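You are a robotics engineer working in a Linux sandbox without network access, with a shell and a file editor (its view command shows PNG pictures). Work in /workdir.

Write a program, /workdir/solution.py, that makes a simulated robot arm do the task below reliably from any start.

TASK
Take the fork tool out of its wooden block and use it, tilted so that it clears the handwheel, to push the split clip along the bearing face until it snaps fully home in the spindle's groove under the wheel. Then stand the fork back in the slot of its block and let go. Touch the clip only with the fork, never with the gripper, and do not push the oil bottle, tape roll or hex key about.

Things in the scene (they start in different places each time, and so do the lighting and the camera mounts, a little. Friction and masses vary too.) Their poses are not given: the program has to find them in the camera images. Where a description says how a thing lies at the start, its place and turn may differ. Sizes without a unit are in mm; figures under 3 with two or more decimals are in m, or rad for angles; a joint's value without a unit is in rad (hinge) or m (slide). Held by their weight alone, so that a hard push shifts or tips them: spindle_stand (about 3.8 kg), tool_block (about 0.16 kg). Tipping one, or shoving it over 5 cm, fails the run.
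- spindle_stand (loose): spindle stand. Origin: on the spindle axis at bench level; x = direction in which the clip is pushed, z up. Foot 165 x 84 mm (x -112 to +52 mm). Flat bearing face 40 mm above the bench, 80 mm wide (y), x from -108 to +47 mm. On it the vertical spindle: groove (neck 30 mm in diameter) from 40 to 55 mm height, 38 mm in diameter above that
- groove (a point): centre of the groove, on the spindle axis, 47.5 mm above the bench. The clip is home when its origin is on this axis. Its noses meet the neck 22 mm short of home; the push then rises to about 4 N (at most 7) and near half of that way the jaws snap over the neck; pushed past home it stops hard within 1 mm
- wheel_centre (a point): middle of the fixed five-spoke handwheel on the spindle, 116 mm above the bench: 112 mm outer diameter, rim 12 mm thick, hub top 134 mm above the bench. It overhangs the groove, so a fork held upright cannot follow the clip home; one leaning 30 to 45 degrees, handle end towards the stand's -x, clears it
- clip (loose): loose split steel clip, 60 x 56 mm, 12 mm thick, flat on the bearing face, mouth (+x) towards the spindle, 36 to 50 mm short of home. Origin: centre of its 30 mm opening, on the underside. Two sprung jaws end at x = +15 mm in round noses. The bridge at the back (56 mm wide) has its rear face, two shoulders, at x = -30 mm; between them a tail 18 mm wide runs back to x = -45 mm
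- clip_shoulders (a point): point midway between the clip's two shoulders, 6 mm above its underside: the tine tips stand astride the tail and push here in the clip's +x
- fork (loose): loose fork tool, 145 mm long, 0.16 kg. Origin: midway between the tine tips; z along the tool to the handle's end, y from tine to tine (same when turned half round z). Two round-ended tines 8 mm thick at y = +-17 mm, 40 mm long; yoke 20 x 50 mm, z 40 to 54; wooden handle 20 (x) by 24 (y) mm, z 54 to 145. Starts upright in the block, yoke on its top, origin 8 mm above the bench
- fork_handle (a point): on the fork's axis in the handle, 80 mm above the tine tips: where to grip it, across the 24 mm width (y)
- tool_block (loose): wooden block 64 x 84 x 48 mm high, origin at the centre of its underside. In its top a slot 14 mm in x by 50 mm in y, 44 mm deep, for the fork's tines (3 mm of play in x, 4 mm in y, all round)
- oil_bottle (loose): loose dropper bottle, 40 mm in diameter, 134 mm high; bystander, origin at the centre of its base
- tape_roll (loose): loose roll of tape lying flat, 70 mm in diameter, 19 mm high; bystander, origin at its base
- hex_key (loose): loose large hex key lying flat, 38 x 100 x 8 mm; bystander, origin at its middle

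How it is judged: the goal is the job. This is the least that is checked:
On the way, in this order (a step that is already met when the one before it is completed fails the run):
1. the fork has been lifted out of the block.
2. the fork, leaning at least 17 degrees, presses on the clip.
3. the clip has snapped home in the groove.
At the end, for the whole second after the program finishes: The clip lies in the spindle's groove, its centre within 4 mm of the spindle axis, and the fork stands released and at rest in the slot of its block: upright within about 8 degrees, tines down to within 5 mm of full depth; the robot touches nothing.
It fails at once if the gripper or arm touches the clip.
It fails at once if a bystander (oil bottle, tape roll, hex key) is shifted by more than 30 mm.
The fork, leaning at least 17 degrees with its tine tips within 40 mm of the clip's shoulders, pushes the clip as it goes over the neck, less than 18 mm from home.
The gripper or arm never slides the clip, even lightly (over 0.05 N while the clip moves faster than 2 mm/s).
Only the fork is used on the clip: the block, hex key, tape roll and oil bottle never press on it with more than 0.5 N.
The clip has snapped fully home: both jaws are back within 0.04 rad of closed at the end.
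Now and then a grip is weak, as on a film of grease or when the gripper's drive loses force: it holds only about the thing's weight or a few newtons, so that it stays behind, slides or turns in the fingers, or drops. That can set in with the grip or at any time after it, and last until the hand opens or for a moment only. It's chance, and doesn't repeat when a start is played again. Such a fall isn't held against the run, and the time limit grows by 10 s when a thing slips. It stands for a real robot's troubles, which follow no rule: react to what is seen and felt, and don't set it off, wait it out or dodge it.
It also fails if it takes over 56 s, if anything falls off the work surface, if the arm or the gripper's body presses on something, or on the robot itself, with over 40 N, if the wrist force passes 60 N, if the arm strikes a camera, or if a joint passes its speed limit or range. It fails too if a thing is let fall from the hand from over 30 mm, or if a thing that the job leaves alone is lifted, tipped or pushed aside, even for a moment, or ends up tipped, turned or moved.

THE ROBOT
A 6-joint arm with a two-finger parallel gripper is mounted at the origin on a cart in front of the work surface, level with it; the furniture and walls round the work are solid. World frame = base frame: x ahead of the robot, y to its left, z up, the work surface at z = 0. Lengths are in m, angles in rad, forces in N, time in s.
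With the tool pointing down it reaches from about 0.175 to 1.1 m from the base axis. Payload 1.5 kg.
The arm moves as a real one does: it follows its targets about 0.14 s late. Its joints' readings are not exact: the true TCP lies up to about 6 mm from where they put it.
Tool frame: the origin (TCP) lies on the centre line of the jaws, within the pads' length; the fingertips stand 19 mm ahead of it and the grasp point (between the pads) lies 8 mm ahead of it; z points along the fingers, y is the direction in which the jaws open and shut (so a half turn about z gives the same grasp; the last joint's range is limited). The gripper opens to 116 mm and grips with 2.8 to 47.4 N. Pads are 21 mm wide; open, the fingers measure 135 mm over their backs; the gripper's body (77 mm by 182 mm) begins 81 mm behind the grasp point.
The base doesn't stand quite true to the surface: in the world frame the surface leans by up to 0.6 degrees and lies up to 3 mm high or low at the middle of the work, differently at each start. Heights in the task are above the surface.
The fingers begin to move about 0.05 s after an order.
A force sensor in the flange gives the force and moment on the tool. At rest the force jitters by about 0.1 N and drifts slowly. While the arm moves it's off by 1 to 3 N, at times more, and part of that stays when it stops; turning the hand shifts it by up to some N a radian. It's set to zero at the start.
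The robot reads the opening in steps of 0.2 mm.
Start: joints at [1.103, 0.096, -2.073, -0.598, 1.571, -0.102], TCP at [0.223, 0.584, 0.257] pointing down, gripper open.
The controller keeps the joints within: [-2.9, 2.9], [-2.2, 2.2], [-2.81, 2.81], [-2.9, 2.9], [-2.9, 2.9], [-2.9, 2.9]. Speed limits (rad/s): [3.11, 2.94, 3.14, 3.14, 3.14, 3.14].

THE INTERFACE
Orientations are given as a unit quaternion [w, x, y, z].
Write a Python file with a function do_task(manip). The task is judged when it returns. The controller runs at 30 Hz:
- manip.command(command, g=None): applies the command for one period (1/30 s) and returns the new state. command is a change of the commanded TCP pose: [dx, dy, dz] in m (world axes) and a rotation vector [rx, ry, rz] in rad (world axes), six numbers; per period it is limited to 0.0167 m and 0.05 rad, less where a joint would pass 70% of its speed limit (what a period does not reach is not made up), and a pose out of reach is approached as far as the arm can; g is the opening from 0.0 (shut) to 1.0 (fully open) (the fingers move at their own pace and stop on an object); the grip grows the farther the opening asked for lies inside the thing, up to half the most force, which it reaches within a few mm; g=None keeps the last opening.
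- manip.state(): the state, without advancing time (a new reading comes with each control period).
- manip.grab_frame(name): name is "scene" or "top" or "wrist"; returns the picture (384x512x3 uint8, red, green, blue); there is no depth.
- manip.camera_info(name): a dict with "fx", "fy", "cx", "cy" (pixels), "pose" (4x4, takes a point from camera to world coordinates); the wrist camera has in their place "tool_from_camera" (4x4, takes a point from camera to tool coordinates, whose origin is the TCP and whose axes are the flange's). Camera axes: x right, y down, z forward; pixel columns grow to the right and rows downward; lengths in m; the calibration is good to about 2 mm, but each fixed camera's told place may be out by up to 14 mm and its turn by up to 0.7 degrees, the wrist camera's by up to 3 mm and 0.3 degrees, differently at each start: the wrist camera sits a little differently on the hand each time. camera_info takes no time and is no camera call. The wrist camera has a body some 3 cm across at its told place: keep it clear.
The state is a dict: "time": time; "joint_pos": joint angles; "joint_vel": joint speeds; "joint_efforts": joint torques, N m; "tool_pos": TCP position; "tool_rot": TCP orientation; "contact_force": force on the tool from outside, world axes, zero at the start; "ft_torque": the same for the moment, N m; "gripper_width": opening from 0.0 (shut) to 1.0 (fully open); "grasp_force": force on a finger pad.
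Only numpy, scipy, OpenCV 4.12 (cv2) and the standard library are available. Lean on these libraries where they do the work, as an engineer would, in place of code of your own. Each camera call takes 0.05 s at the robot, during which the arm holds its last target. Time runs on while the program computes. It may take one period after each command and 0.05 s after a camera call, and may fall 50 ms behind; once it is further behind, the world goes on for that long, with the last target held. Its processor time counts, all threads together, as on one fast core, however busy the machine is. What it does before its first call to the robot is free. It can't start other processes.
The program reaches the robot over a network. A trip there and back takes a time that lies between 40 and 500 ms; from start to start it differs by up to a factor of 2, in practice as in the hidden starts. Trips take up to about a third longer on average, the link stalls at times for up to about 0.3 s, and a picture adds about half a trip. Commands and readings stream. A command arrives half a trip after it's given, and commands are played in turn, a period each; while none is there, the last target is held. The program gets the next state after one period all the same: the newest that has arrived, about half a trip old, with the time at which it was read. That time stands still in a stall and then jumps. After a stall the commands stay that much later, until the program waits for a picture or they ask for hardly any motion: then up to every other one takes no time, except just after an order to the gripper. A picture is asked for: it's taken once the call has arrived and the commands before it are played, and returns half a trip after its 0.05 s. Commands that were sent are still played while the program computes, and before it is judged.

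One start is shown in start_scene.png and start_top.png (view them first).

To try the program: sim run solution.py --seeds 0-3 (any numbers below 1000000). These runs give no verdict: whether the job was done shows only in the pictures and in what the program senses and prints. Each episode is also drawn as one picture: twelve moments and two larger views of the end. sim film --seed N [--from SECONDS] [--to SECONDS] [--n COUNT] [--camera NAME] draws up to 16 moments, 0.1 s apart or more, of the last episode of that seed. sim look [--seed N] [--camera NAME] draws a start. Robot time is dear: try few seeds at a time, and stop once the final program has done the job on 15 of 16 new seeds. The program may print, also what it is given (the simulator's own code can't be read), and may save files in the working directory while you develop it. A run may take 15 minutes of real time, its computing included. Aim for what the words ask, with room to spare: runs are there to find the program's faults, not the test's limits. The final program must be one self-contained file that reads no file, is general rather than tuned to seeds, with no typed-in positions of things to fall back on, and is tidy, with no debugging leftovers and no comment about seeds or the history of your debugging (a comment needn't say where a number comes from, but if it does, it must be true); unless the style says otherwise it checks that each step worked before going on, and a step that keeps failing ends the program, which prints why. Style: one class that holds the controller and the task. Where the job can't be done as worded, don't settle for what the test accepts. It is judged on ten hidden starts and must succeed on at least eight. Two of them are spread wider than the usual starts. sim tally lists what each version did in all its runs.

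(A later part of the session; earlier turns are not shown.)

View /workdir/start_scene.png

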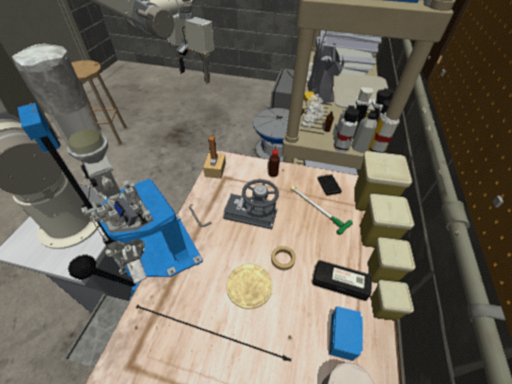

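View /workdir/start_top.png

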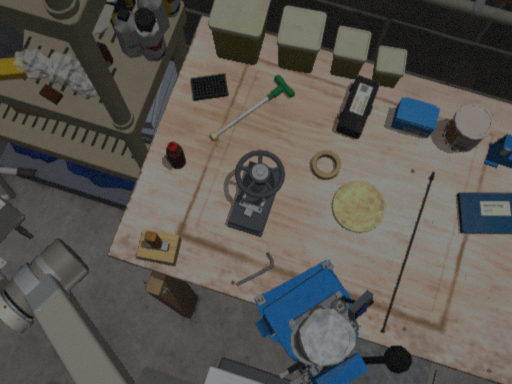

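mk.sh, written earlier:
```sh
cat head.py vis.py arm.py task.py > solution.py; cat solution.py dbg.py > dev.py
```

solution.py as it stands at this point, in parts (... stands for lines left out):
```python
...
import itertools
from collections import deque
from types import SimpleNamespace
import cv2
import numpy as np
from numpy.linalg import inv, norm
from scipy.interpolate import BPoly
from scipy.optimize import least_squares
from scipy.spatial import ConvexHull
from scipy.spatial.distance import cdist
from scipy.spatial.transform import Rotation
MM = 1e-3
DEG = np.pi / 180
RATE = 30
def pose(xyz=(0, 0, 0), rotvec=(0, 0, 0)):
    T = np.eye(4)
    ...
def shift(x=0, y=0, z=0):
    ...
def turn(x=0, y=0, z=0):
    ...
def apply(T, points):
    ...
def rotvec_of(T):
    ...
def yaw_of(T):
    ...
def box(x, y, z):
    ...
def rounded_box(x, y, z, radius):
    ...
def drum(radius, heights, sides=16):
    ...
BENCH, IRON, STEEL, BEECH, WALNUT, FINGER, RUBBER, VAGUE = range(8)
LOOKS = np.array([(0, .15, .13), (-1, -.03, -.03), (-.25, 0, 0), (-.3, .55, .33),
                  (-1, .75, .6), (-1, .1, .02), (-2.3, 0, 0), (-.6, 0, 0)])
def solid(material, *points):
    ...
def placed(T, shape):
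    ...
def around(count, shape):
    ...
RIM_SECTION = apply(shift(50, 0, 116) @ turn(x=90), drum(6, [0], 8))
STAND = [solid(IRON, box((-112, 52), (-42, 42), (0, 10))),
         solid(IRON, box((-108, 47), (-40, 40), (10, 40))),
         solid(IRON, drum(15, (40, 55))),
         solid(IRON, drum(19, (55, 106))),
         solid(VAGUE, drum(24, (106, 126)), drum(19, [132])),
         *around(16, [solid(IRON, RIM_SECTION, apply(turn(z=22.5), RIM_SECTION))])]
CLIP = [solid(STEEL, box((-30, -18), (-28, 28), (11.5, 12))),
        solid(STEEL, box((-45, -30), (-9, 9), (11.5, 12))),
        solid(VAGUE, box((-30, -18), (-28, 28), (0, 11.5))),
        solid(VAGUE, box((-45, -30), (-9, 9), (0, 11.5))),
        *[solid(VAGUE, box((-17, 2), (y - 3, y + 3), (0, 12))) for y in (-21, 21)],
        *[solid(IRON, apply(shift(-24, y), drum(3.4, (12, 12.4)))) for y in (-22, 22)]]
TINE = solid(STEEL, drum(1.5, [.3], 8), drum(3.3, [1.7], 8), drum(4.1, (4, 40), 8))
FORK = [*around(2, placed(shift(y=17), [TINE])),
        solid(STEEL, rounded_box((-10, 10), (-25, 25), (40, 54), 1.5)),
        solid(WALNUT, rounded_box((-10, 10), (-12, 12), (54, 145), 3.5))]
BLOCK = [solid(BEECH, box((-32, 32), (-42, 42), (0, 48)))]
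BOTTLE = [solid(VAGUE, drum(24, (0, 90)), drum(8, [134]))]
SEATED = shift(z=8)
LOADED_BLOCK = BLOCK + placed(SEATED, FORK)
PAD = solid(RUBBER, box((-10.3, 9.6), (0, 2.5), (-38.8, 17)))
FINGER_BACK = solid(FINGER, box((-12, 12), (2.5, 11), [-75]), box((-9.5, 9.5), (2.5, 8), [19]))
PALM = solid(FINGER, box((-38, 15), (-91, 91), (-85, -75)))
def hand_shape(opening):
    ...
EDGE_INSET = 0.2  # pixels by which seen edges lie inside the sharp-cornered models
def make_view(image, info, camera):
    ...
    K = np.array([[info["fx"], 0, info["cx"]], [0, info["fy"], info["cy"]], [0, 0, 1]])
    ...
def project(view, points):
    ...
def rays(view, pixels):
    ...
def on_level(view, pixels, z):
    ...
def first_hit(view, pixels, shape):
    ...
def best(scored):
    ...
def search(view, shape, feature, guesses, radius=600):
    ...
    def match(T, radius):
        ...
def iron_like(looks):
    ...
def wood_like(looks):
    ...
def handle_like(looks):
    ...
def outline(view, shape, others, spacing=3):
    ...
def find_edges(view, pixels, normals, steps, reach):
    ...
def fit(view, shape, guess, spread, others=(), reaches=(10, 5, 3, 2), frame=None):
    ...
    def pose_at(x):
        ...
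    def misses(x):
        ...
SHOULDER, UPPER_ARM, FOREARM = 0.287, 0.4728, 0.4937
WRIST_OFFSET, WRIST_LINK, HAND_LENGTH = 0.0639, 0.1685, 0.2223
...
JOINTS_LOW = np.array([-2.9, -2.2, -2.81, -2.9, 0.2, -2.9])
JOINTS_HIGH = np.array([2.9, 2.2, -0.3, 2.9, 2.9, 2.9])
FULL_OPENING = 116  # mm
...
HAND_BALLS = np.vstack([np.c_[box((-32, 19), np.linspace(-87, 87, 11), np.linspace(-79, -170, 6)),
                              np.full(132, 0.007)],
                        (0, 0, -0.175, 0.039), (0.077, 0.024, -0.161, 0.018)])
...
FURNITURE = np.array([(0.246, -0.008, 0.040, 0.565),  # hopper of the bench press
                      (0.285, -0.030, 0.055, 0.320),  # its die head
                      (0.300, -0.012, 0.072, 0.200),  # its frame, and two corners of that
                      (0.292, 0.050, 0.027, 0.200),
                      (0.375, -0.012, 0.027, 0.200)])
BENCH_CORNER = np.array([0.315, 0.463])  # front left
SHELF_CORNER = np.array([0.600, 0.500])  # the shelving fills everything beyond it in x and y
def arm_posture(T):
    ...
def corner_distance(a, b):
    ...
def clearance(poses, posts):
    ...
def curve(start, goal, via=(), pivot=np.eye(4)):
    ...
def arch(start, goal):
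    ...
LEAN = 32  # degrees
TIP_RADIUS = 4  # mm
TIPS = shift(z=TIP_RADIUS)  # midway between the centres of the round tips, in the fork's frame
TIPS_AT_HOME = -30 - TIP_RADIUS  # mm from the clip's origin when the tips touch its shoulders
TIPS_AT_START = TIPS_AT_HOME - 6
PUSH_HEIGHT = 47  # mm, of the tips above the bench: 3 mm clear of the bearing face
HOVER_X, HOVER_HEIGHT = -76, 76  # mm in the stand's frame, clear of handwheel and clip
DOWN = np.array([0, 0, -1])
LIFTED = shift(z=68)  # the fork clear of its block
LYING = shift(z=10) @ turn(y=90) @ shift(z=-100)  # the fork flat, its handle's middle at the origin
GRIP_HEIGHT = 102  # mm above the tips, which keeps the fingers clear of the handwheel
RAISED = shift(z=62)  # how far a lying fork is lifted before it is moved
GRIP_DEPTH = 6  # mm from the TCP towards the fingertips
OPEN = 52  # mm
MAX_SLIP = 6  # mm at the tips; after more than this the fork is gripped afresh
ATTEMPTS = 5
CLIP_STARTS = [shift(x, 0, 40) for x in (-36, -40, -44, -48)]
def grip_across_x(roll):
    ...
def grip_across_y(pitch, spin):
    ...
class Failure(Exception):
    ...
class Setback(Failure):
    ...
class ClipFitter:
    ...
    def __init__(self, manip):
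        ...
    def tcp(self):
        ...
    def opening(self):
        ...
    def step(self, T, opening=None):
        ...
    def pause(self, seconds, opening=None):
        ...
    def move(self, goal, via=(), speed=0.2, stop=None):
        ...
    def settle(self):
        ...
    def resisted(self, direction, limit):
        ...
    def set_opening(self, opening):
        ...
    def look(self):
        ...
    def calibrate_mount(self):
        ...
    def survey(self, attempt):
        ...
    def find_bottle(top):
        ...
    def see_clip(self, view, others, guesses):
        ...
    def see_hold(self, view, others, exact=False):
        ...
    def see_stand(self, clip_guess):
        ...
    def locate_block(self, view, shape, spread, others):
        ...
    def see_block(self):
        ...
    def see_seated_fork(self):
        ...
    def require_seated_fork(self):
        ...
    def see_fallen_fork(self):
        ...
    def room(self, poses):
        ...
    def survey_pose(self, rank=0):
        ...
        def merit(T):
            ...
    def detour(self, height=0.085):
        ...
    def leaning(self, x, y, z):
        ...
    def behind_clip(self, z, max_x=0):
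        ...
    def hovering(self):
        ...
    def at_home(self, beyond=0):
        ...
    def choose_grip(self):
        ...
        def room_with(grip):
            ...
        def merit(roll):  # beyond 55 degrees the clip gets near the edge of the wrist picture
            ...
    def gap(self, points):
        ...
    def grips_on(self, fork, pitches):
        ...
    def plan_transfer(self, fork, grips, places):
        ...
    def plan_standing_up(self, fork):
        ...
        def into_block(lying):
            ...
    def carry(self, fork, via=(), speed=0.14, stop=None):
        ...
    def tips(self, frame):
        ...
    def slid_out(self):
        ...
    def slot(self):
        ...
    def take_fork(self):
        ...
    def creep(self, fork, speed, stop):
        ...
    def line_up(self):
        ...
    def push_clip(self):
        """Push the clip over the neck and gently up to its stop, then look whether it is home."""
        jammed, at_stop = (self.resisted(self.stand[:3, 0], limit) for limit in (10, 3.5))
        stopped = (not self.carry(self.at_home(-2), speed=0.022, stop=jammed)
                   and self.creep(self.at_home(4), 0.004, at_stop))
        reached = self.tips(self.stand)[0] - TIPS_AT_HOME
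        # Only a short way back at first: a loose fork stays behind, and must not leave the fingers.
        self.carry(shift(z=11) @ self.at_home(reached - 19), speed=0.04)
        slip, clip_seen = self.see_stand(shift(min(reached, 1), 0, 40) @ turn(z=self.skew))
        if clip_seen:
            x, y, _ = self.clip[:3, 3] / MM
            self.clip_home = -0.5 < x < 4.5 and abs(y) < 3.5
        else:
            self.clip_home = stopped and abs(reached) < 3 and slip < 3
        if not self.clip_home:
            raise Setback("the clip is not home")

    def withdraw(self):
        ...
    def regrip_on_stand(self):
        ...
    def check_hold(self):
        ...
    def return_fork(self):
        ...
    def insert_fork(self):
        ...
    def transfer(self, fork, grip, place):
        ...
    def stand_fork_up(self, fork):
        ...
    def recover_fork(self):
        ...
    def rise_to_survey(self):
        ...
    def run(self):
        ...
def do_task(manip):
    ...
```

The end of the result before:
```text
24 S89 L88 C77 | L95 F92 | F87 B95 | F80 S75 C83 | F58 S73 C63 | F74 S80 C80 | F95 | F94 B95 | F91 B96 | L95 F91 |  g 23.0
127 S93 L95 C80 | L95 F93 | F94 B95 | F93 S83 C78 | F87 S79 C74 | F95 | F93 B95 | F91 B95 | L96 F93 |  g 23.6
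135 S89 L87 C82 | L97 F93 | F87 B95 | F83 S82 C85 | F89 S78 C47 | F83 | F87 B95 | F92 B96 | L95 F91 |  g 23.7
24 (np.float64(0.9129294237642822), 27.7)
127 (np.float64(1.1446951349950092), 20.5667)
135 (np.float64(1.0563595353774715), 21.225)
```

```bash
cd /workdir && cp pics/a.png pics/f.png; python3 show.py 135; cat show.py
```

View /workdir/pics/a.png

View /workdir/pics/f.png

```text
  0.1 wrist w115.9 f0.0 | pads [ 0.  0. -0.  0.] 0.94 
  0.3 top w115.9 f0.0 | STAND [467.2 188.7  -0.   15.4] 0.89 | LOADE [521.1 329.3  -0.  -15. ] 0.88 
  4.0 wrist w115.9 f0.0 | STAND [480.4 194.7   2.6  14. ] 0.89 | LOADE [534.7 336.6   4.1 -15.2] 0.87 | clip [-46.2  -1.4  -1. ] 0.82 
  6.5 wrist w52.0 f0.0 | LOADE [535.  337.3   1.9 -15.4] 0.97 | hold [48.4 -0.4 99.2] rel [-0.  -0.1  8.   0.   0.  -0.2] 0.93 
  9.0 wrist w19.8 f23.7 | hold [48.9 -0.3 99. ] rel [-0.2 -0.5 66.7  0.7  0.4 -0.3] 0.87 | BLOCK [534.8 337.2   2.  -15.2] 0.95 
 12.2 wrist w19.8 f23.7 | hold [48.2 -0.1 99.9] rel [-85.2  -2.9  75.6  -3.1 -32.2  -2.7] 0.83 | STAND [479.4 195.    2.7  14. ] 0.82 | clip [-45.1  -1.1  -0.5] 0.85 
 19.3 wrist w19.8 f23.7 | hold [48.4 -0.3 99.6] rel [-50.3   2.8  57.8  -3.7 -32.1  -2. ] 0.89 | STAND [479.  194.7   2.7  13.9] 0.78 | clip [ 2.6  0.5 -4.5] 0.47 
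 23.1 wrist w19.8 f23.7 | hold [48.7 -0.5 99.7] rel [ -1.   -0.8 104.4  -0.2   0.1   0. ] 0.83 
 24.5 wrist w19.8 f23.7 | hold [48.7 -0.5 99.4] rel [-0.3 -0.2 67.5 -0.1  0.1  0.2] 0.87 | BLOCK [535.  337.4   2.2 -15.2] 0.95 
 27.2 wrist w19.8 f23.7 | hold [48.3 -0.5 99.9] rel [ 0.  -0.6  7.9 -0.3  0.   0.3] 0.92 | BLOCK [534.9 337.5   2.2 -15.2] 0.96 
 28.8 wrist w52.0 f0.0 | LOADE [534.9 337.3   1.7 -15.1] 0.95 | hold [ 58.7  -0.  116.6] rel [0.1 0.3 8.  0.  0.  0.2] 0.91 
import sys
from u import *
import solution as S
from solution import *
def report(seed,pic=True):
  log,pics=load('r_%s'%seed);I=[]
  for p in pics:
    T=tool(p['state']);best={}
    for n,X,q in p['fits']:
        if n not in best or q>=best[n][1] or n=='pads': best[n]=(X,q)
    s='%5.1f %s w%.1f f%.1f '%(p['state']['time'],p['name'],p['state']['gripper_width']*116,p['state']['grasp_force'])
    st=best.get('STAND',(p['pre']['stand'],))[0];bl=best.get('BLOCK',best.get('LOADED_BLOCK',(p['pre']['block'],)))[0]
    for n,(X,q) in best.items():
        if n=='CLIP': s+=f'| clip {pp(inv(st)@X)[[0,1,5]]} {q:.2f} '
        elif n=='FORK': s+=f'| hold {pp(inv(T)@X)[:3]} rel {pp(inv(st if "STAND" in best else bl)@X@shift(z=4*("STAND" in best)))} {q:.2f} '
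        else: s+=f'| {n[:5]} {pp(X)[[0,1,2,5]]} {q:.2f} '
    print(s)
    if pic and p['name']=='wrist' and 'pads' not in best:
        v=make_view(p['im'],p['info'],T@p['mount'])
        im=draw(v,[placed(X,getattr(S,n)) for n,(X,q) in best.items()],placed(T,hand_shape(p['state']['gripper_width']*116)),2,(70,0,410,300));cv2.putText(im,'%.1f'%p['state']['time'],(5,20),0,.7,(255,255,255),2);I.append(im)
  if pic: sheet(I[int(sys.argv[2]) if len(sys.argv)>2 else 0:][:12],3)
if __name__=='__main__': report(sys.argv[1])
```

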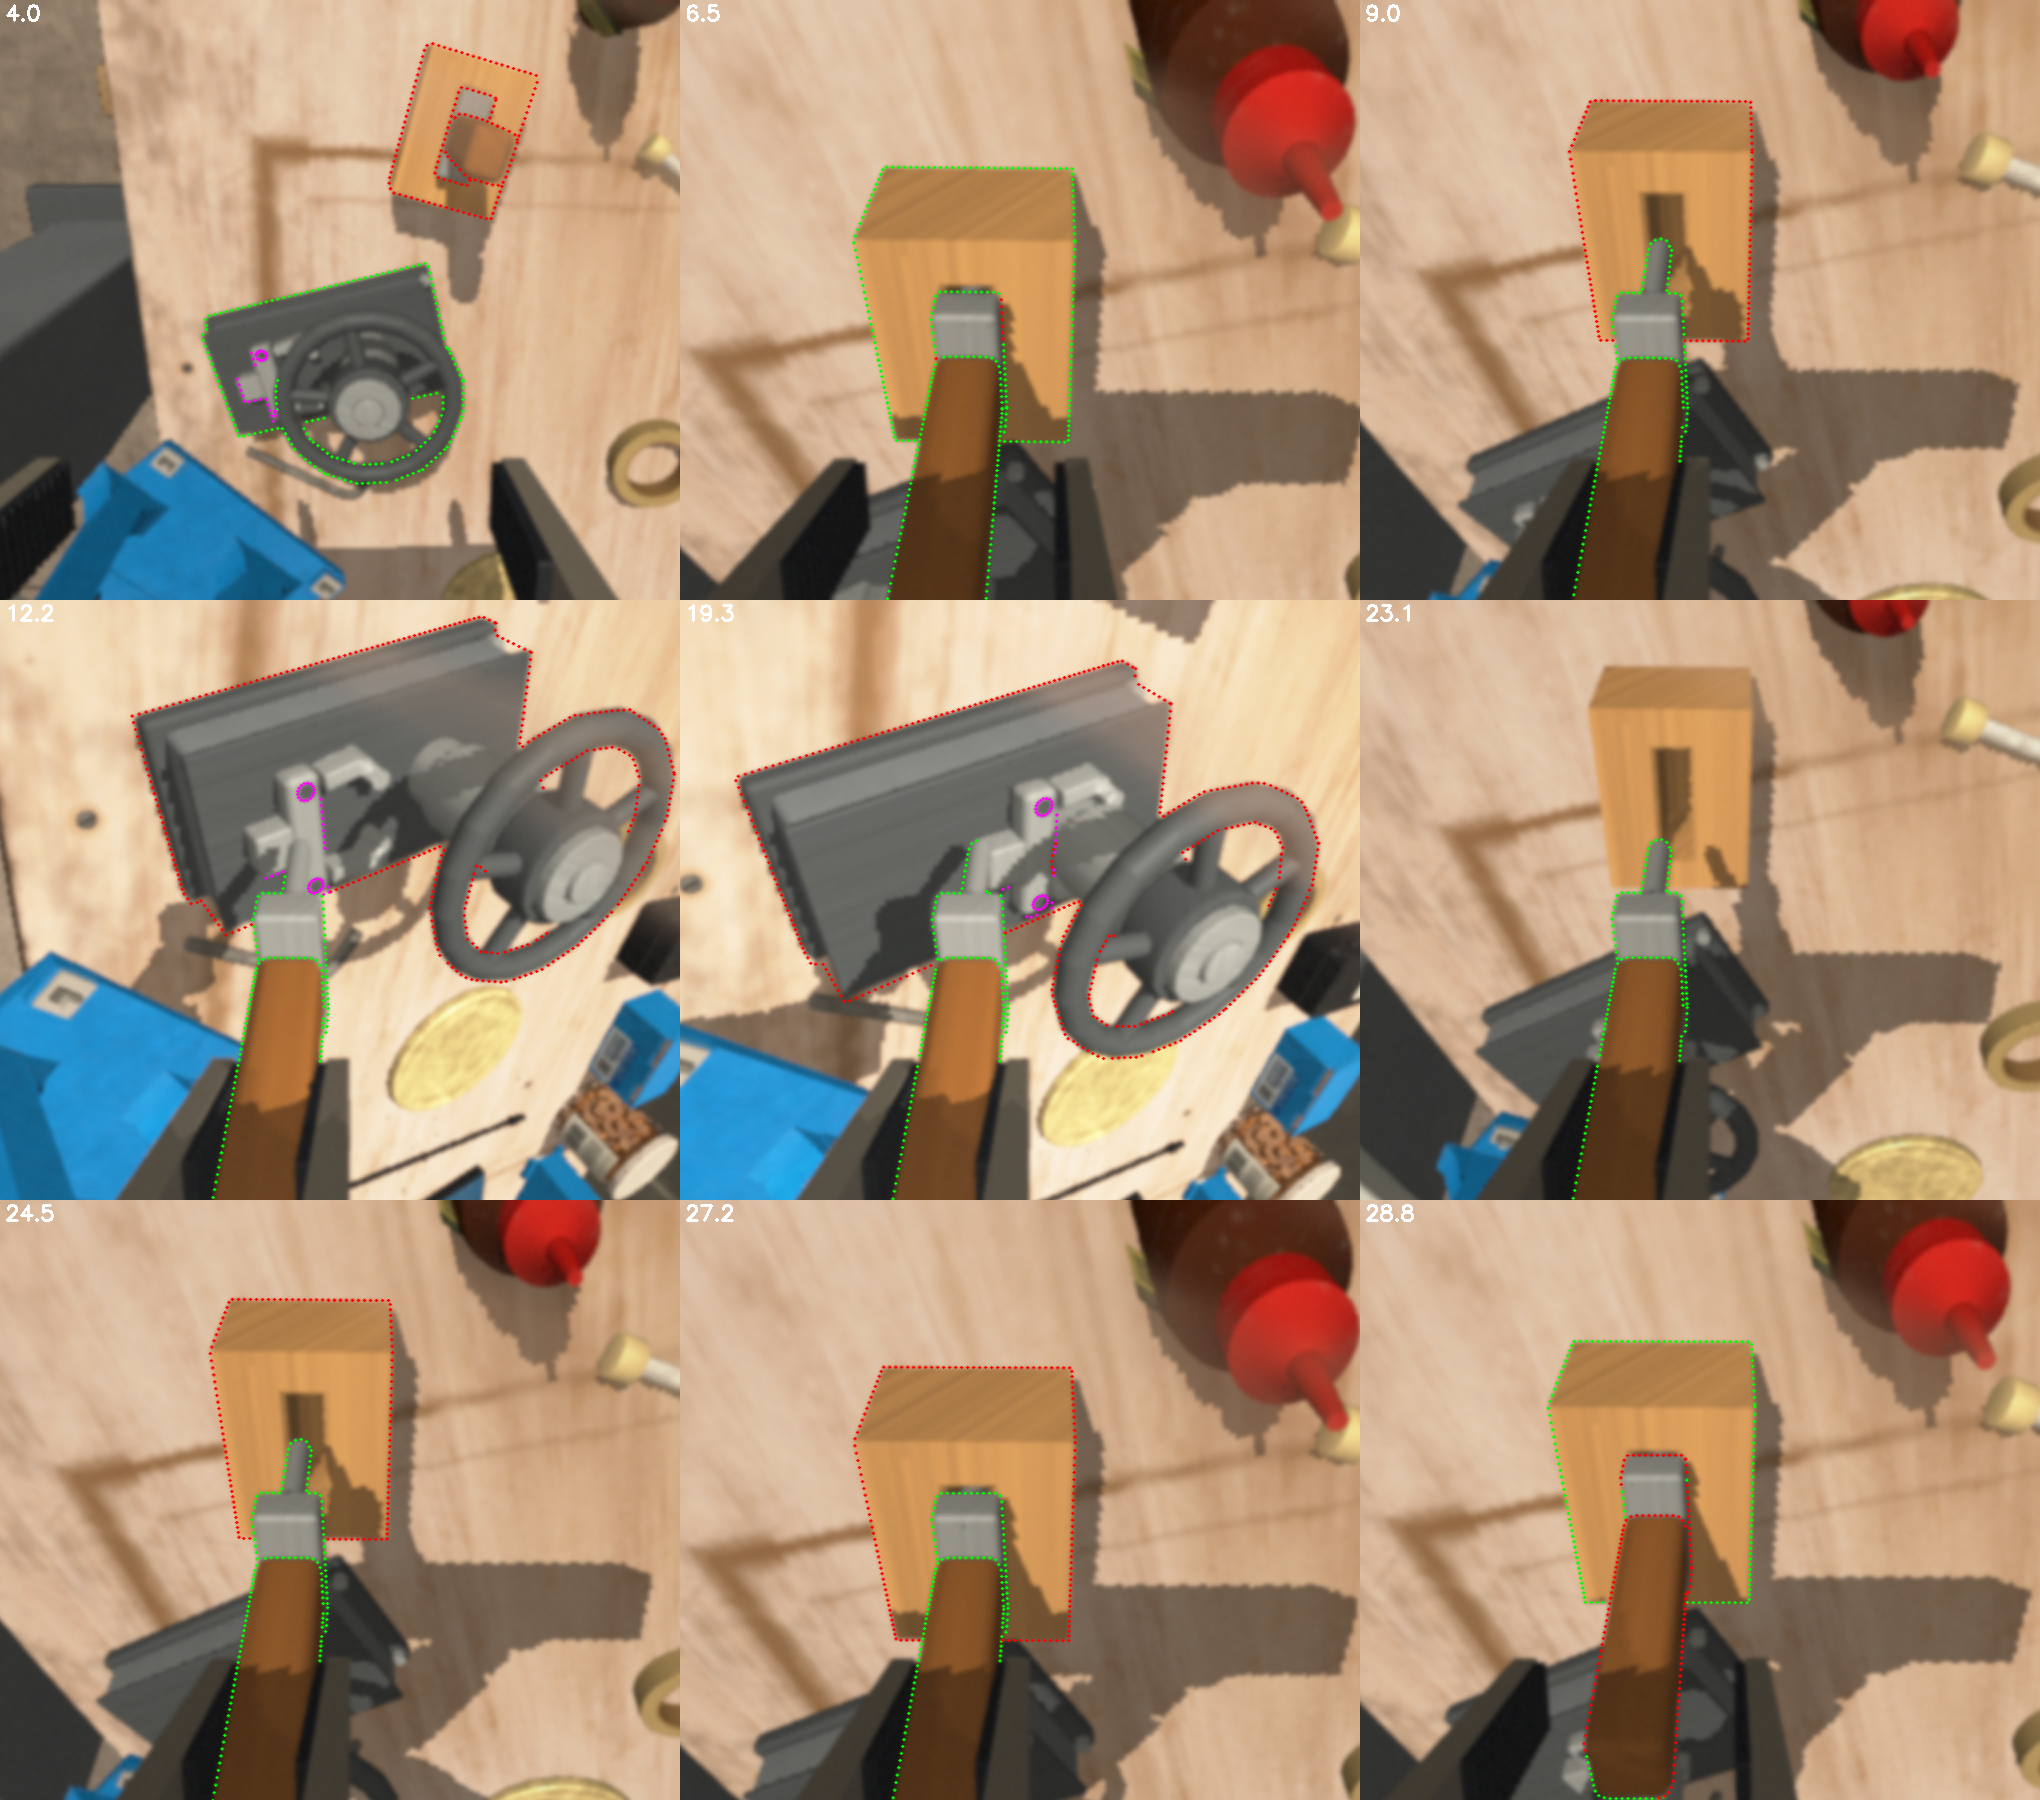

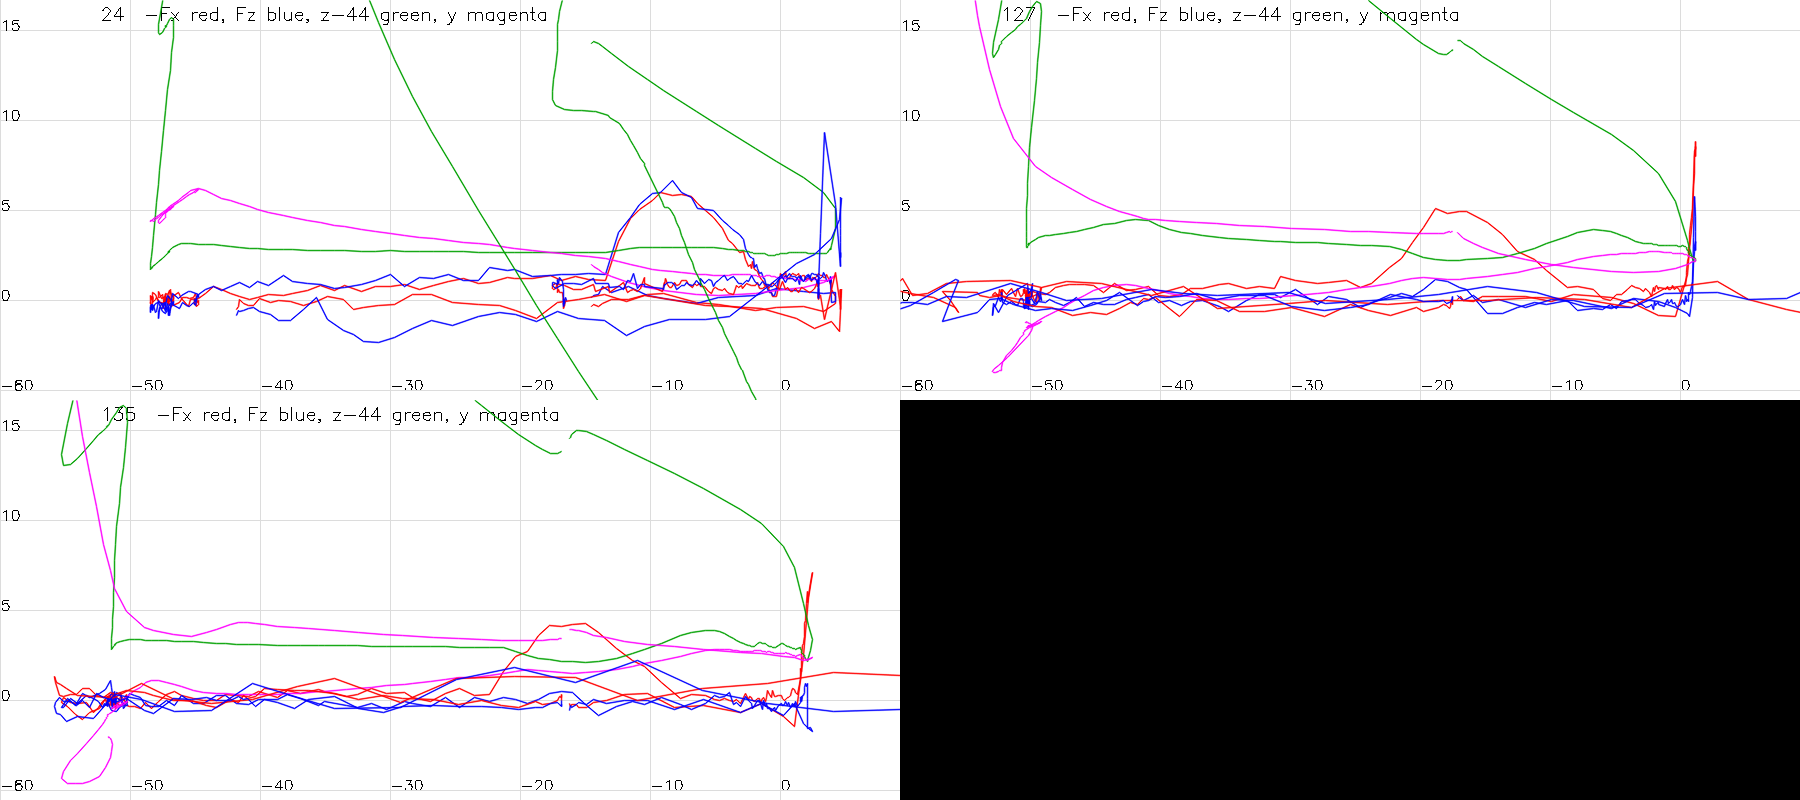

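```bash
cd /workdir && python3 - <<'E'
s=open('task.py').read()
def rep(a,b):
    global s
    assert s.count(a)==1,(s.count(a),a)
    s=s.replace(a,b)
rep('''        self.carry(shift(z=11) @ self.at_home(reached - 19), speed=0.04)
''','''        self.carry(shift(z=11) @ self.at_home(reached - 19), [self.at_home(reached - 12)[:3, 3]],
                   speed=0.04)
''')
rep('stopped and abs(reached) < 3 and slip < 3','stopped and -2 < reached < 4 and slip < 3')
open('task.py','w').write(s)
E
sh mk.sh; awk 'length>100' solution.py; python3 show.py 24 | grep clip; grep -n -i -E "seed|debug|pickle|open\(" solution.py; md5sum solution.py
```

```text
  3.6 wrist w115.9 f0.0 | STAND [622.3 126.    6.1  -3.1] 0.89 | LOADE [517.8 385.1   9.9  -3.9] 0.88 | clip [-40.    1.1  -3.7] 0.77 
 11.4 wrist w19.8 f23.7 | hold [ 43.4  -0.9 102.5] rel [-78.5   4.6  76.9  -2.8 -31.7  -1.4] 0.80 | STAND [621.9 124.6   4.8  -2.7] 0.75 | clip [-41.1   0.1  -7.3] 0.83 
 19.5 wrist w23.9 f0.3 | hold [ 46.    0.4 136.9] rel [-30.4 -13.6  31.1 -10.  -32.6  -1.2] 0.58 | STAND [621.8 124.7   5.   -2.7] 0.73 | clip [ 2.4  1.  -2.9] 0.63 
 26.1 wrist w20.2 f23.0 | hold [45.1  1.3 84. ] rel [-82.1   2.   87.2   7.5 -32.3  -1.6] 0.74 | STAND [621.9 125.1   5.4  -2.7] 0.80 | clip [ 2.   0.8 -3.8] 0.80 
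a226f364832c20d39e22ea5775f04573  solution.py
```

```bash
cd /workdir && sim run solution.py --seeds 200-203
```

```text
seed 200: ran (28.88 s, 1.16 s of it while the program computed)
  peaks (forces smoothed over 0.04 s; joint_speed as a share of its limit): {'wrist_N': 7.38, 'joint_speed': 0.22}
  printed:
    Done: the clip is home and the fork stands in its block.
seed 201: ran (28.8 s, 0.7 s of it while the program computed)
  peaks (forces smoothed over 0.04 s; joint_speed as a share of its limit): {'wrist_N': 6.73, 'joint_speed': 0.31}
  printed:
    Done: the clip is home and the fork stands in its block.
seed 202: ran (28.3 s, 1.64 s of it while the program computed)
  peaks (forces smoothed over 0.04 s; joint_speed as a share of its limit): {'wrist_N': 5.64, 'joint_speed': 0.24}
  printed:
    Done: the clip is home and the fork stands in its block.
seed 203: ran (27.68 s, 0.71 s of it while the program computed)
  peaks (forces smoothed over 0.04 s; joint_speed as a share of its limit): {'wrist_N': 6.41, 'joint_speed': 0.24}
  printed:
    Done: the clip is home and the fork stands in its block.
seed 200 drawn, picture: /workdir/pics/film_54_200.png
seed 201 drawn, picture: /workdir/pics/film_54_201.png
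seed 202 drawn, picture: /workdir/pics/film_54_202.png
seed 203 drawn, picture: /workdir/pics/film_54_203.png
4 run
```

```bash
cd /workdir && sim film --seed 200 --from 13 --to 19 --n 4 --camera wrist; python3 -c "
import cv2,glob,os
f=max(glob.glob('pics/*.png'),key=os.path.getmtime);print(f,cv2.imread(f).shape)"
```

View /workdir/pics/film_54_200.png

```text
picture: /workdir/pics/part_0_200.png
pics/part_0_200.png (900, 1200, 3)
```

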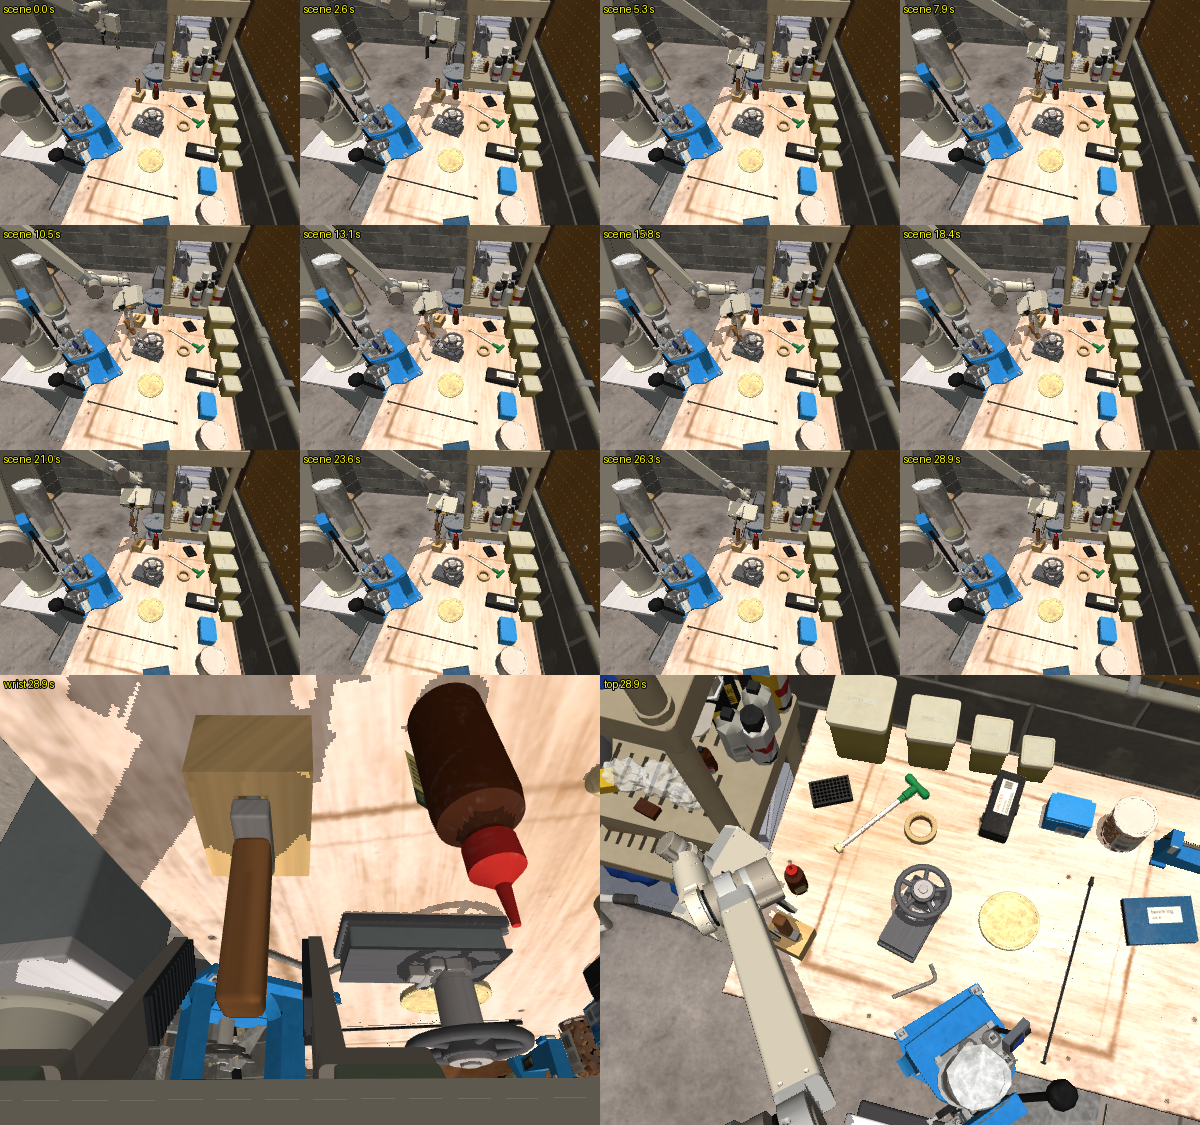

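```bash
cd /workdir && sim run solution.py --seeds 204-207 | grep -v -E "printed|drawn"
```

```text
seed 204: ran (27.97 s, 0.68 s of it while the program computed)
  peaks (forces smoothed over 0.04 s; joint_speed as a share of its limit): {'wrist_N': 6.34, 'joint_speed': 0.31}
    Done: the clip is home and the fork stands in its block.
seed 205: ran (27.37 s, 0.88 s of it while the program computed)
  peaks (forces smoothed over 0.04 s; joint_speed as a share of its limit): {'wrist_N': 6.4, 'joint_speed': 0.23}
    Done: the clip is home and the fork stands in its block.
seed 206: ran (27.2 s, 1.24 s of it while the program computed)
  peaks (forces smoothed over 0.04 s; joint_speed as a share of its limit): {'wrist_N': 4.81, 'joint_speed': 0.23}
    Done: the clip is home and the fork stands in its block.
seed 207: ran (27.69 s, 0.95 s of it while the program computed)
  peaks (forces smoothed over 0.04 s; joint_speed as a share of its limit): {'wrist_N': 5.53, 'joint_speed': 0.27}
    Done: the clip is home and the fork stands in its block.
4 run
```

```bash
cd /workdir && sim run solution.py --seeds 208-211 | grep -v -E "printed|drawn"
```

```text
seed 208: ran (27.21 s, 0.45 s of it while the program computed)
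  peaks (forces smoothed over 0.04 s; joint_speed as a share of its limit): {'wrist_N': 6.21, 'joint_speed': 0.25}
    Done: the clip is home and the fork stands in its block.
seed 209: ran (27.53 s, 0.66 s of it while the program computed)
  peaks (forces smoothed over 0.04 s; joint_speed as a share of its limit): {'wrist_N': 7.11, 'joint_speed': 0.4}
    Done: the clip is home and the fork stands in its block.
seed 210: ran (27.07 s, 0.97 s of it while the program computed)
  peaks (forces smoothed over 0.04 s; joint_speed as a share of its limit): {'wrist_N': 6.57, 'joint_speed': 0.24}
    Done: the clip is home and the fork stands in its block.
seed 211: ran (29.63 s, 0.71 s of it while the program computed)
  peaks (forces smoothed over 0.04 s; joint_speed as a share of its limit): {'wrist_N': 6.01, 'joint_speed': 0.28}
    Done: the clip is home and the fork stands in its block.
4 run
```

```bash
cd /workdir && sim run solution.py --seeds 212-215 | grep -v -E "printed|drawn"; sim tally | tail -6
```

```text
seed 212: ran (27.39 s, 0.92 s of it while the program computed)
  peaks (forces smoothed over 0.04 s; joint_speed as a share of its limit): {'wrist_N': 6.29, 'joint_speed': 0.25}
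    Done: the clip is home and the fork stands in its block.
seed 213: ran (27.66 s, 0.89 s of it while the program computed)
  peaks (forces smoothed over 0.04 s; joint_speed as a share of its limit): {'wrist_N': 6.01, 'joint_speed': 0.21}
    Done: the clip is home and the fork stands in its block.
seed 214: ran (29.97 s, 1.01 s of it while the program computed)
  peaks (forces smoothed over 0.04 s; joint_speed as a share of its limit): {'wrist_N': 4.7, 'joint_speed': 0.36}
    Done: the clip is home and the fork stands in its block.
seed 215: ran (29.33 s, 1.68 s of it while the program computed)
  peaks (forces smoothed over 0.04 s; joint_speed as a share of its limit): {'wrist_N': 6.39, 'joint_speed': 0.33}
    Done: the clip is home and the fork stands in its block.
4 run
version 17, fault.py: 1 runs, on seeds 30; peak wrist force 10 N, highest fall 0 mm, largest shift of a thing to be left alone 0 mm
version 18, fault.py: 1 runs, on seeds 24; peak wrist force 7 N, highest fall 17 mm, largest shift of a thing to be left alone 2 mm
version 19, fault.py: 1 runs, on seeds 24; peak wrist force 8 N, highest fall 0 mm, largest shift of a thing to be left alone 0 mm
version 20, fault.py: 1 runs, on seeds 28; peak wrist force 2 N, highest fall 56 mm, largest shift of a thing to be left alone 0 mm
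version 21, dev.py: 2 runs, on seeds 127,135; peak wrist force 8 N, highest fall 0 mm, largest shift of a thing to be left alone 0 mm
version 22, solution.py as it stands: 16 runs, on seeds 200-215; peak wrist force 7 N, highest fall 0 mm, largest shift of a thing to be left alone 0 mm
```

```bash
cd /workdir && for s in $(seq 200 215); do sim film --seed $s --from 18.3 --to 19.3 --n 4 --camera wrist >/dev/null; done; python3 - <<'E'
import cv2,glob,os,numpy as np
A=[];B=[]
for s in range(200,216):
    f=max(glob.glob(f'pics/part_*_{s}.png'),key=os.path.getmtime);a=cv2.imread(f)[0:330,130:580].copy()
    f=max(glob.glob(f'pics/film_*_{s}.png'),key=os.path.getmtime);b=cv2.resize(cv2.imread(f)[675:,:600],(450,338))
    for x in(a,b): cv2.putText(x,str(s),(5,40),0,.9,(0,0,255),2)
    A.append(a);B.append(b)
for n,L in(('A',A),('B',B)): cv2.imwrite(f'pics/{n}.png',np.vstack([np.hstack(L[i:i+4]) for i in range(0,16,4)]))
E
md5sum solution.py
```

View /workdir/pics/A.png

View /workdir/pics/B.png

```text
a226f364832c20d39e22ea5775f04573  solution.py
```

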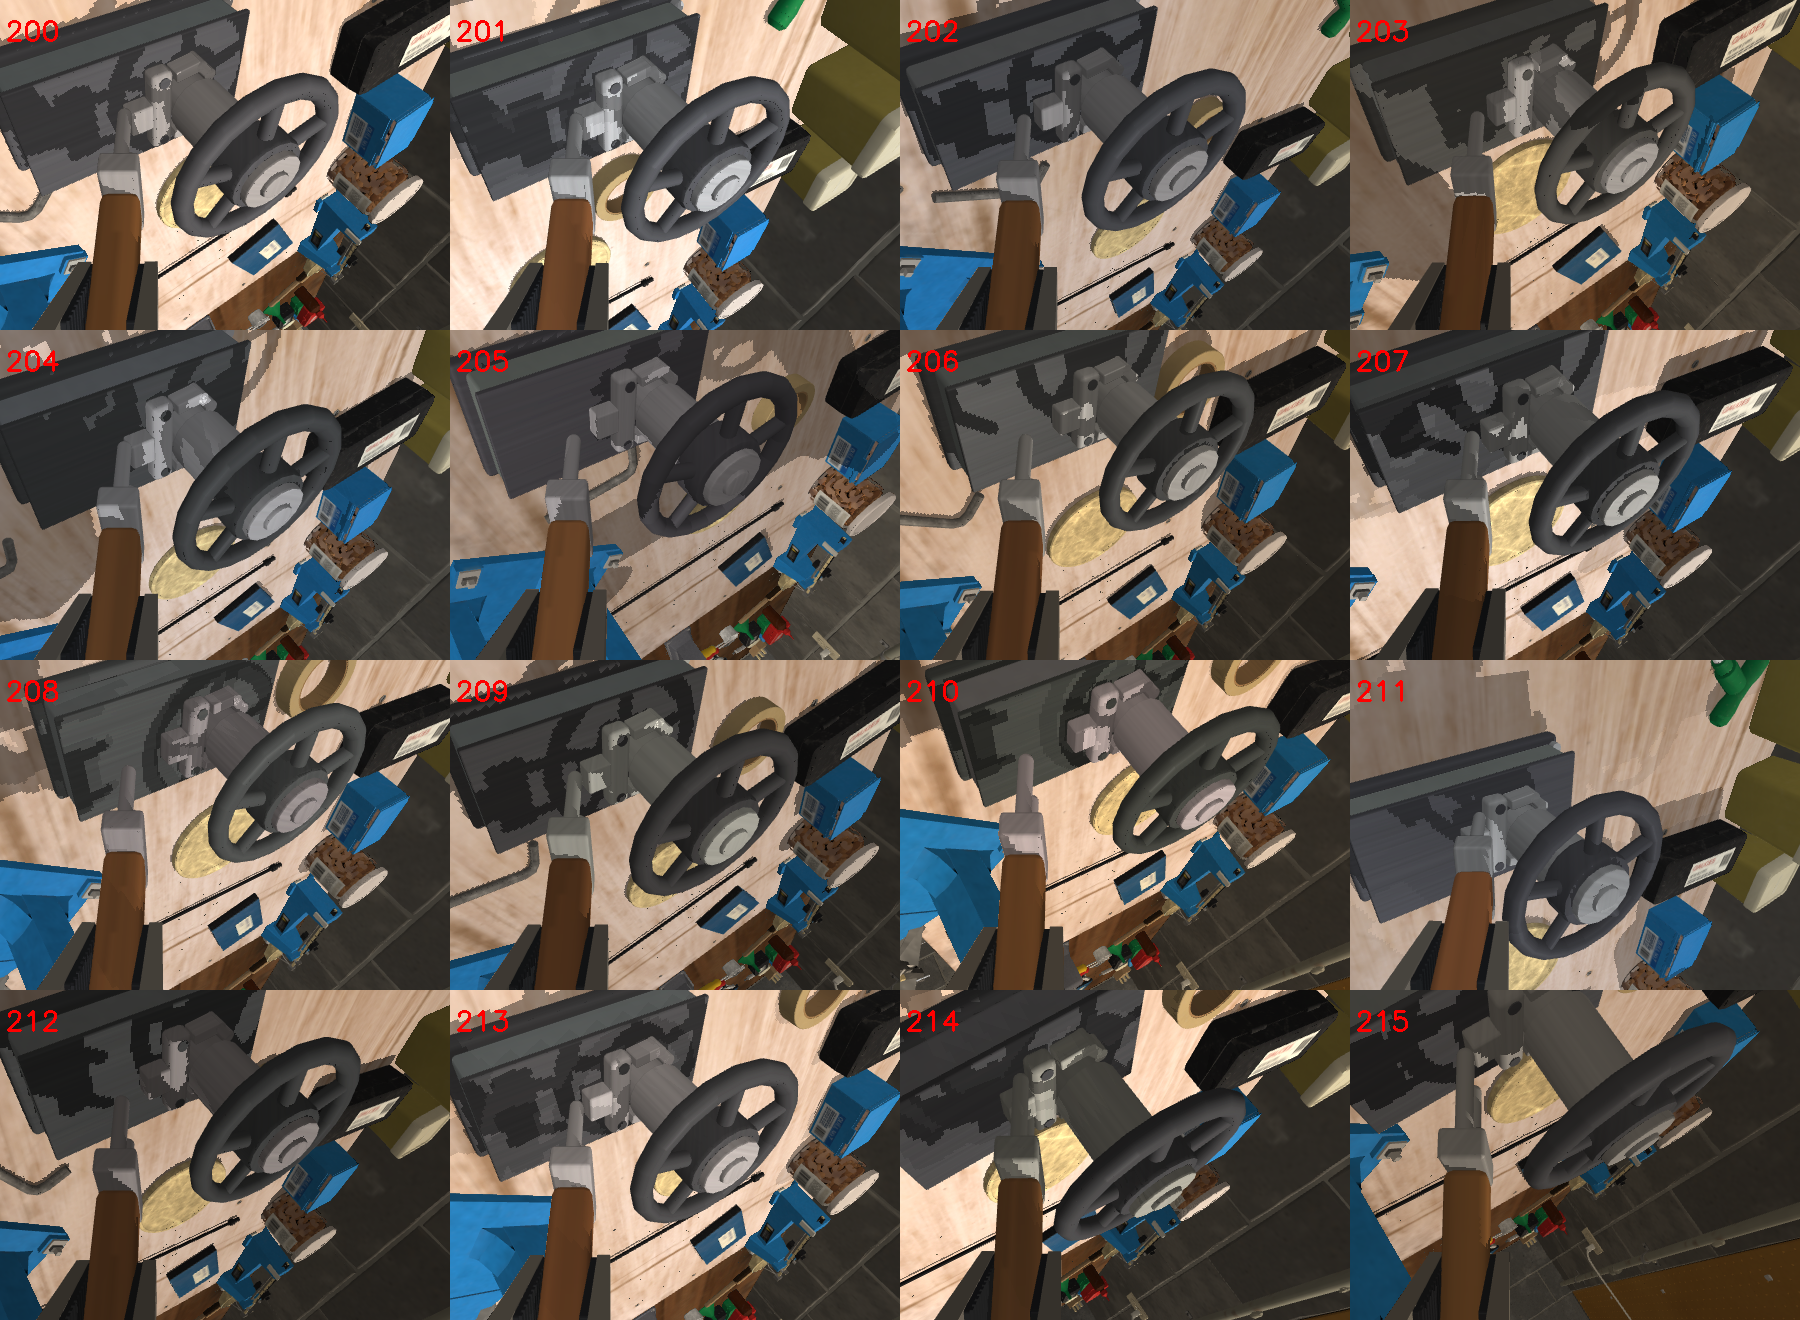

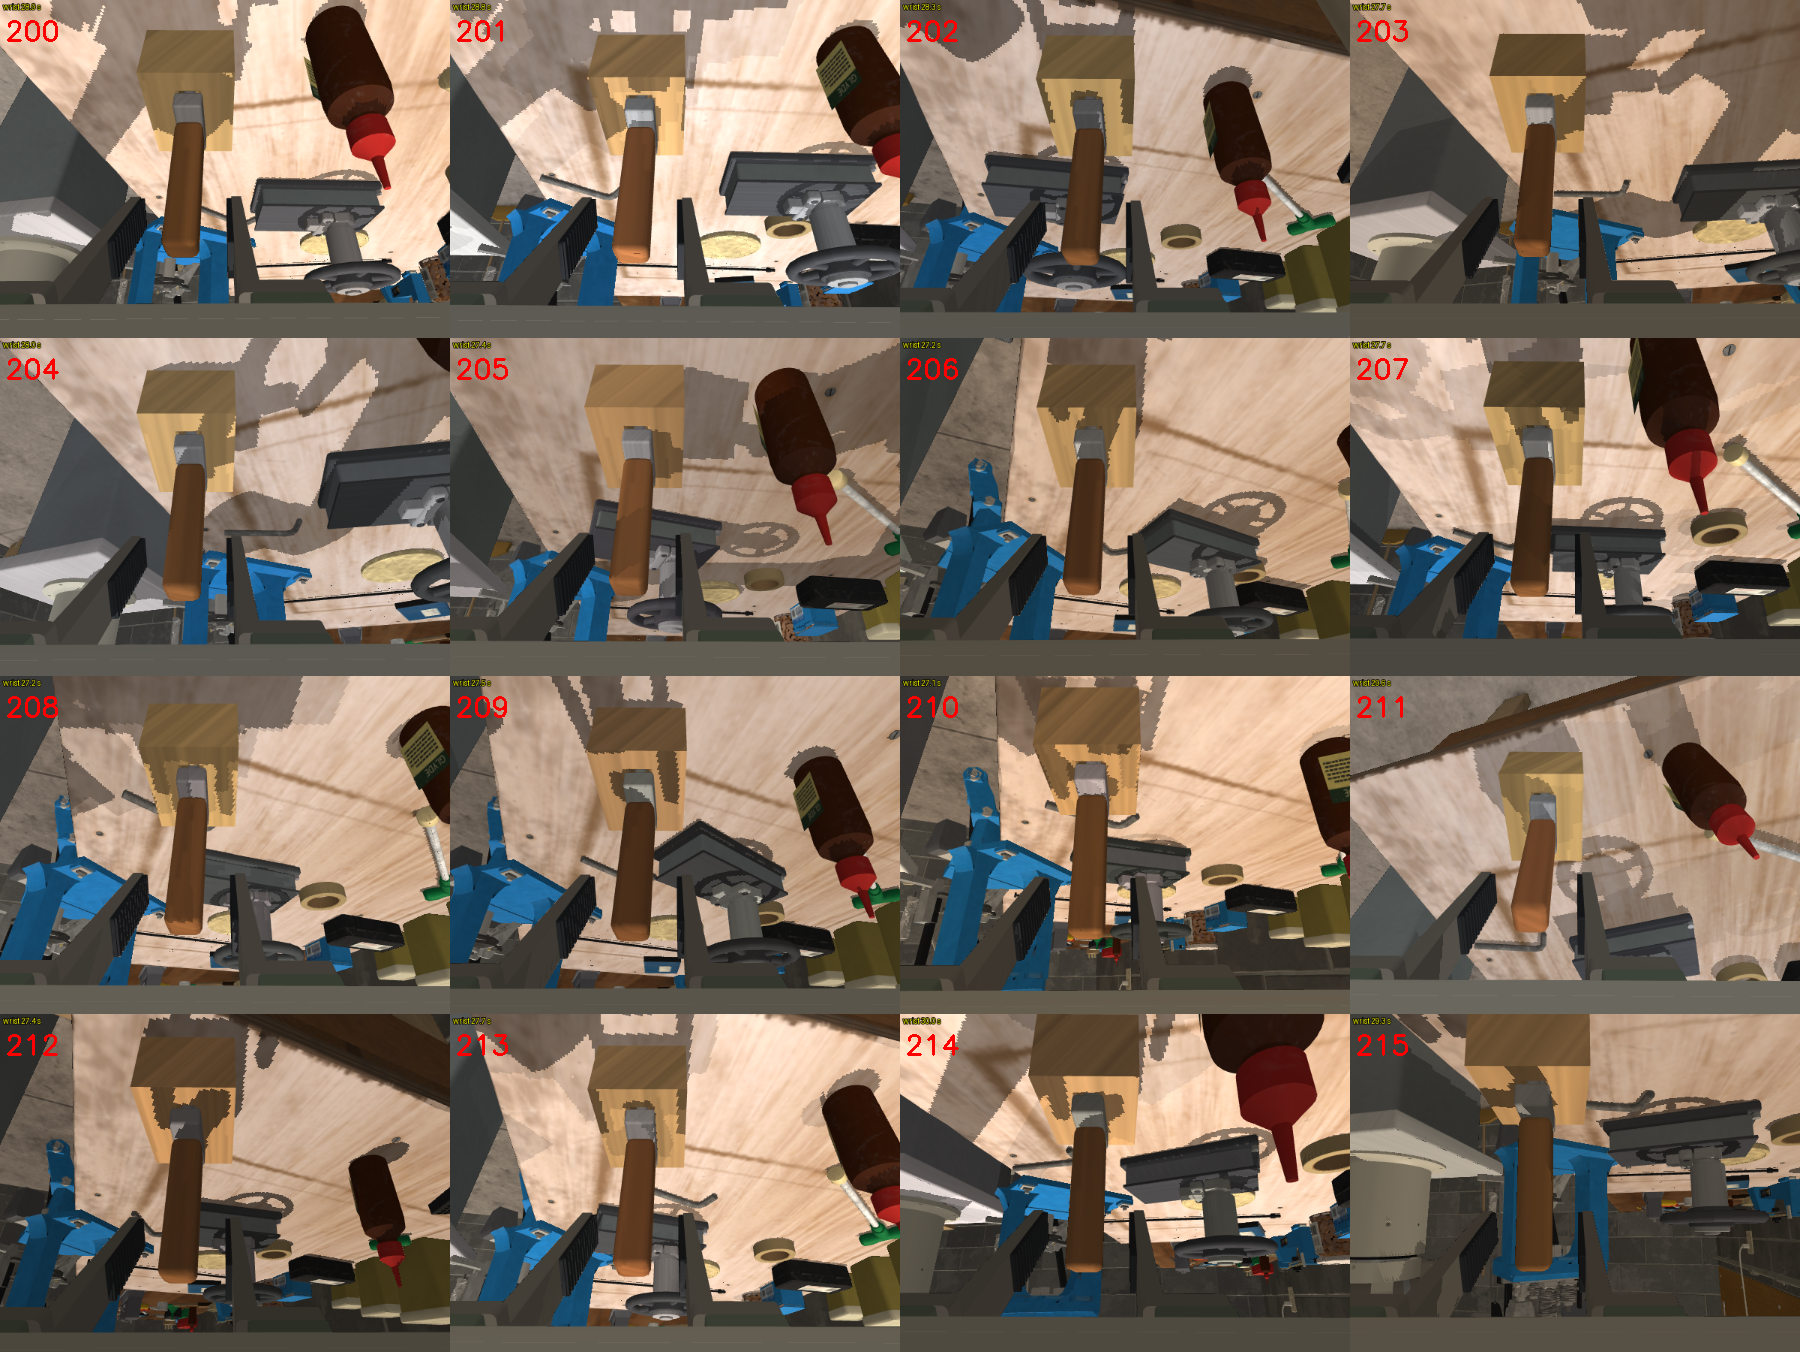

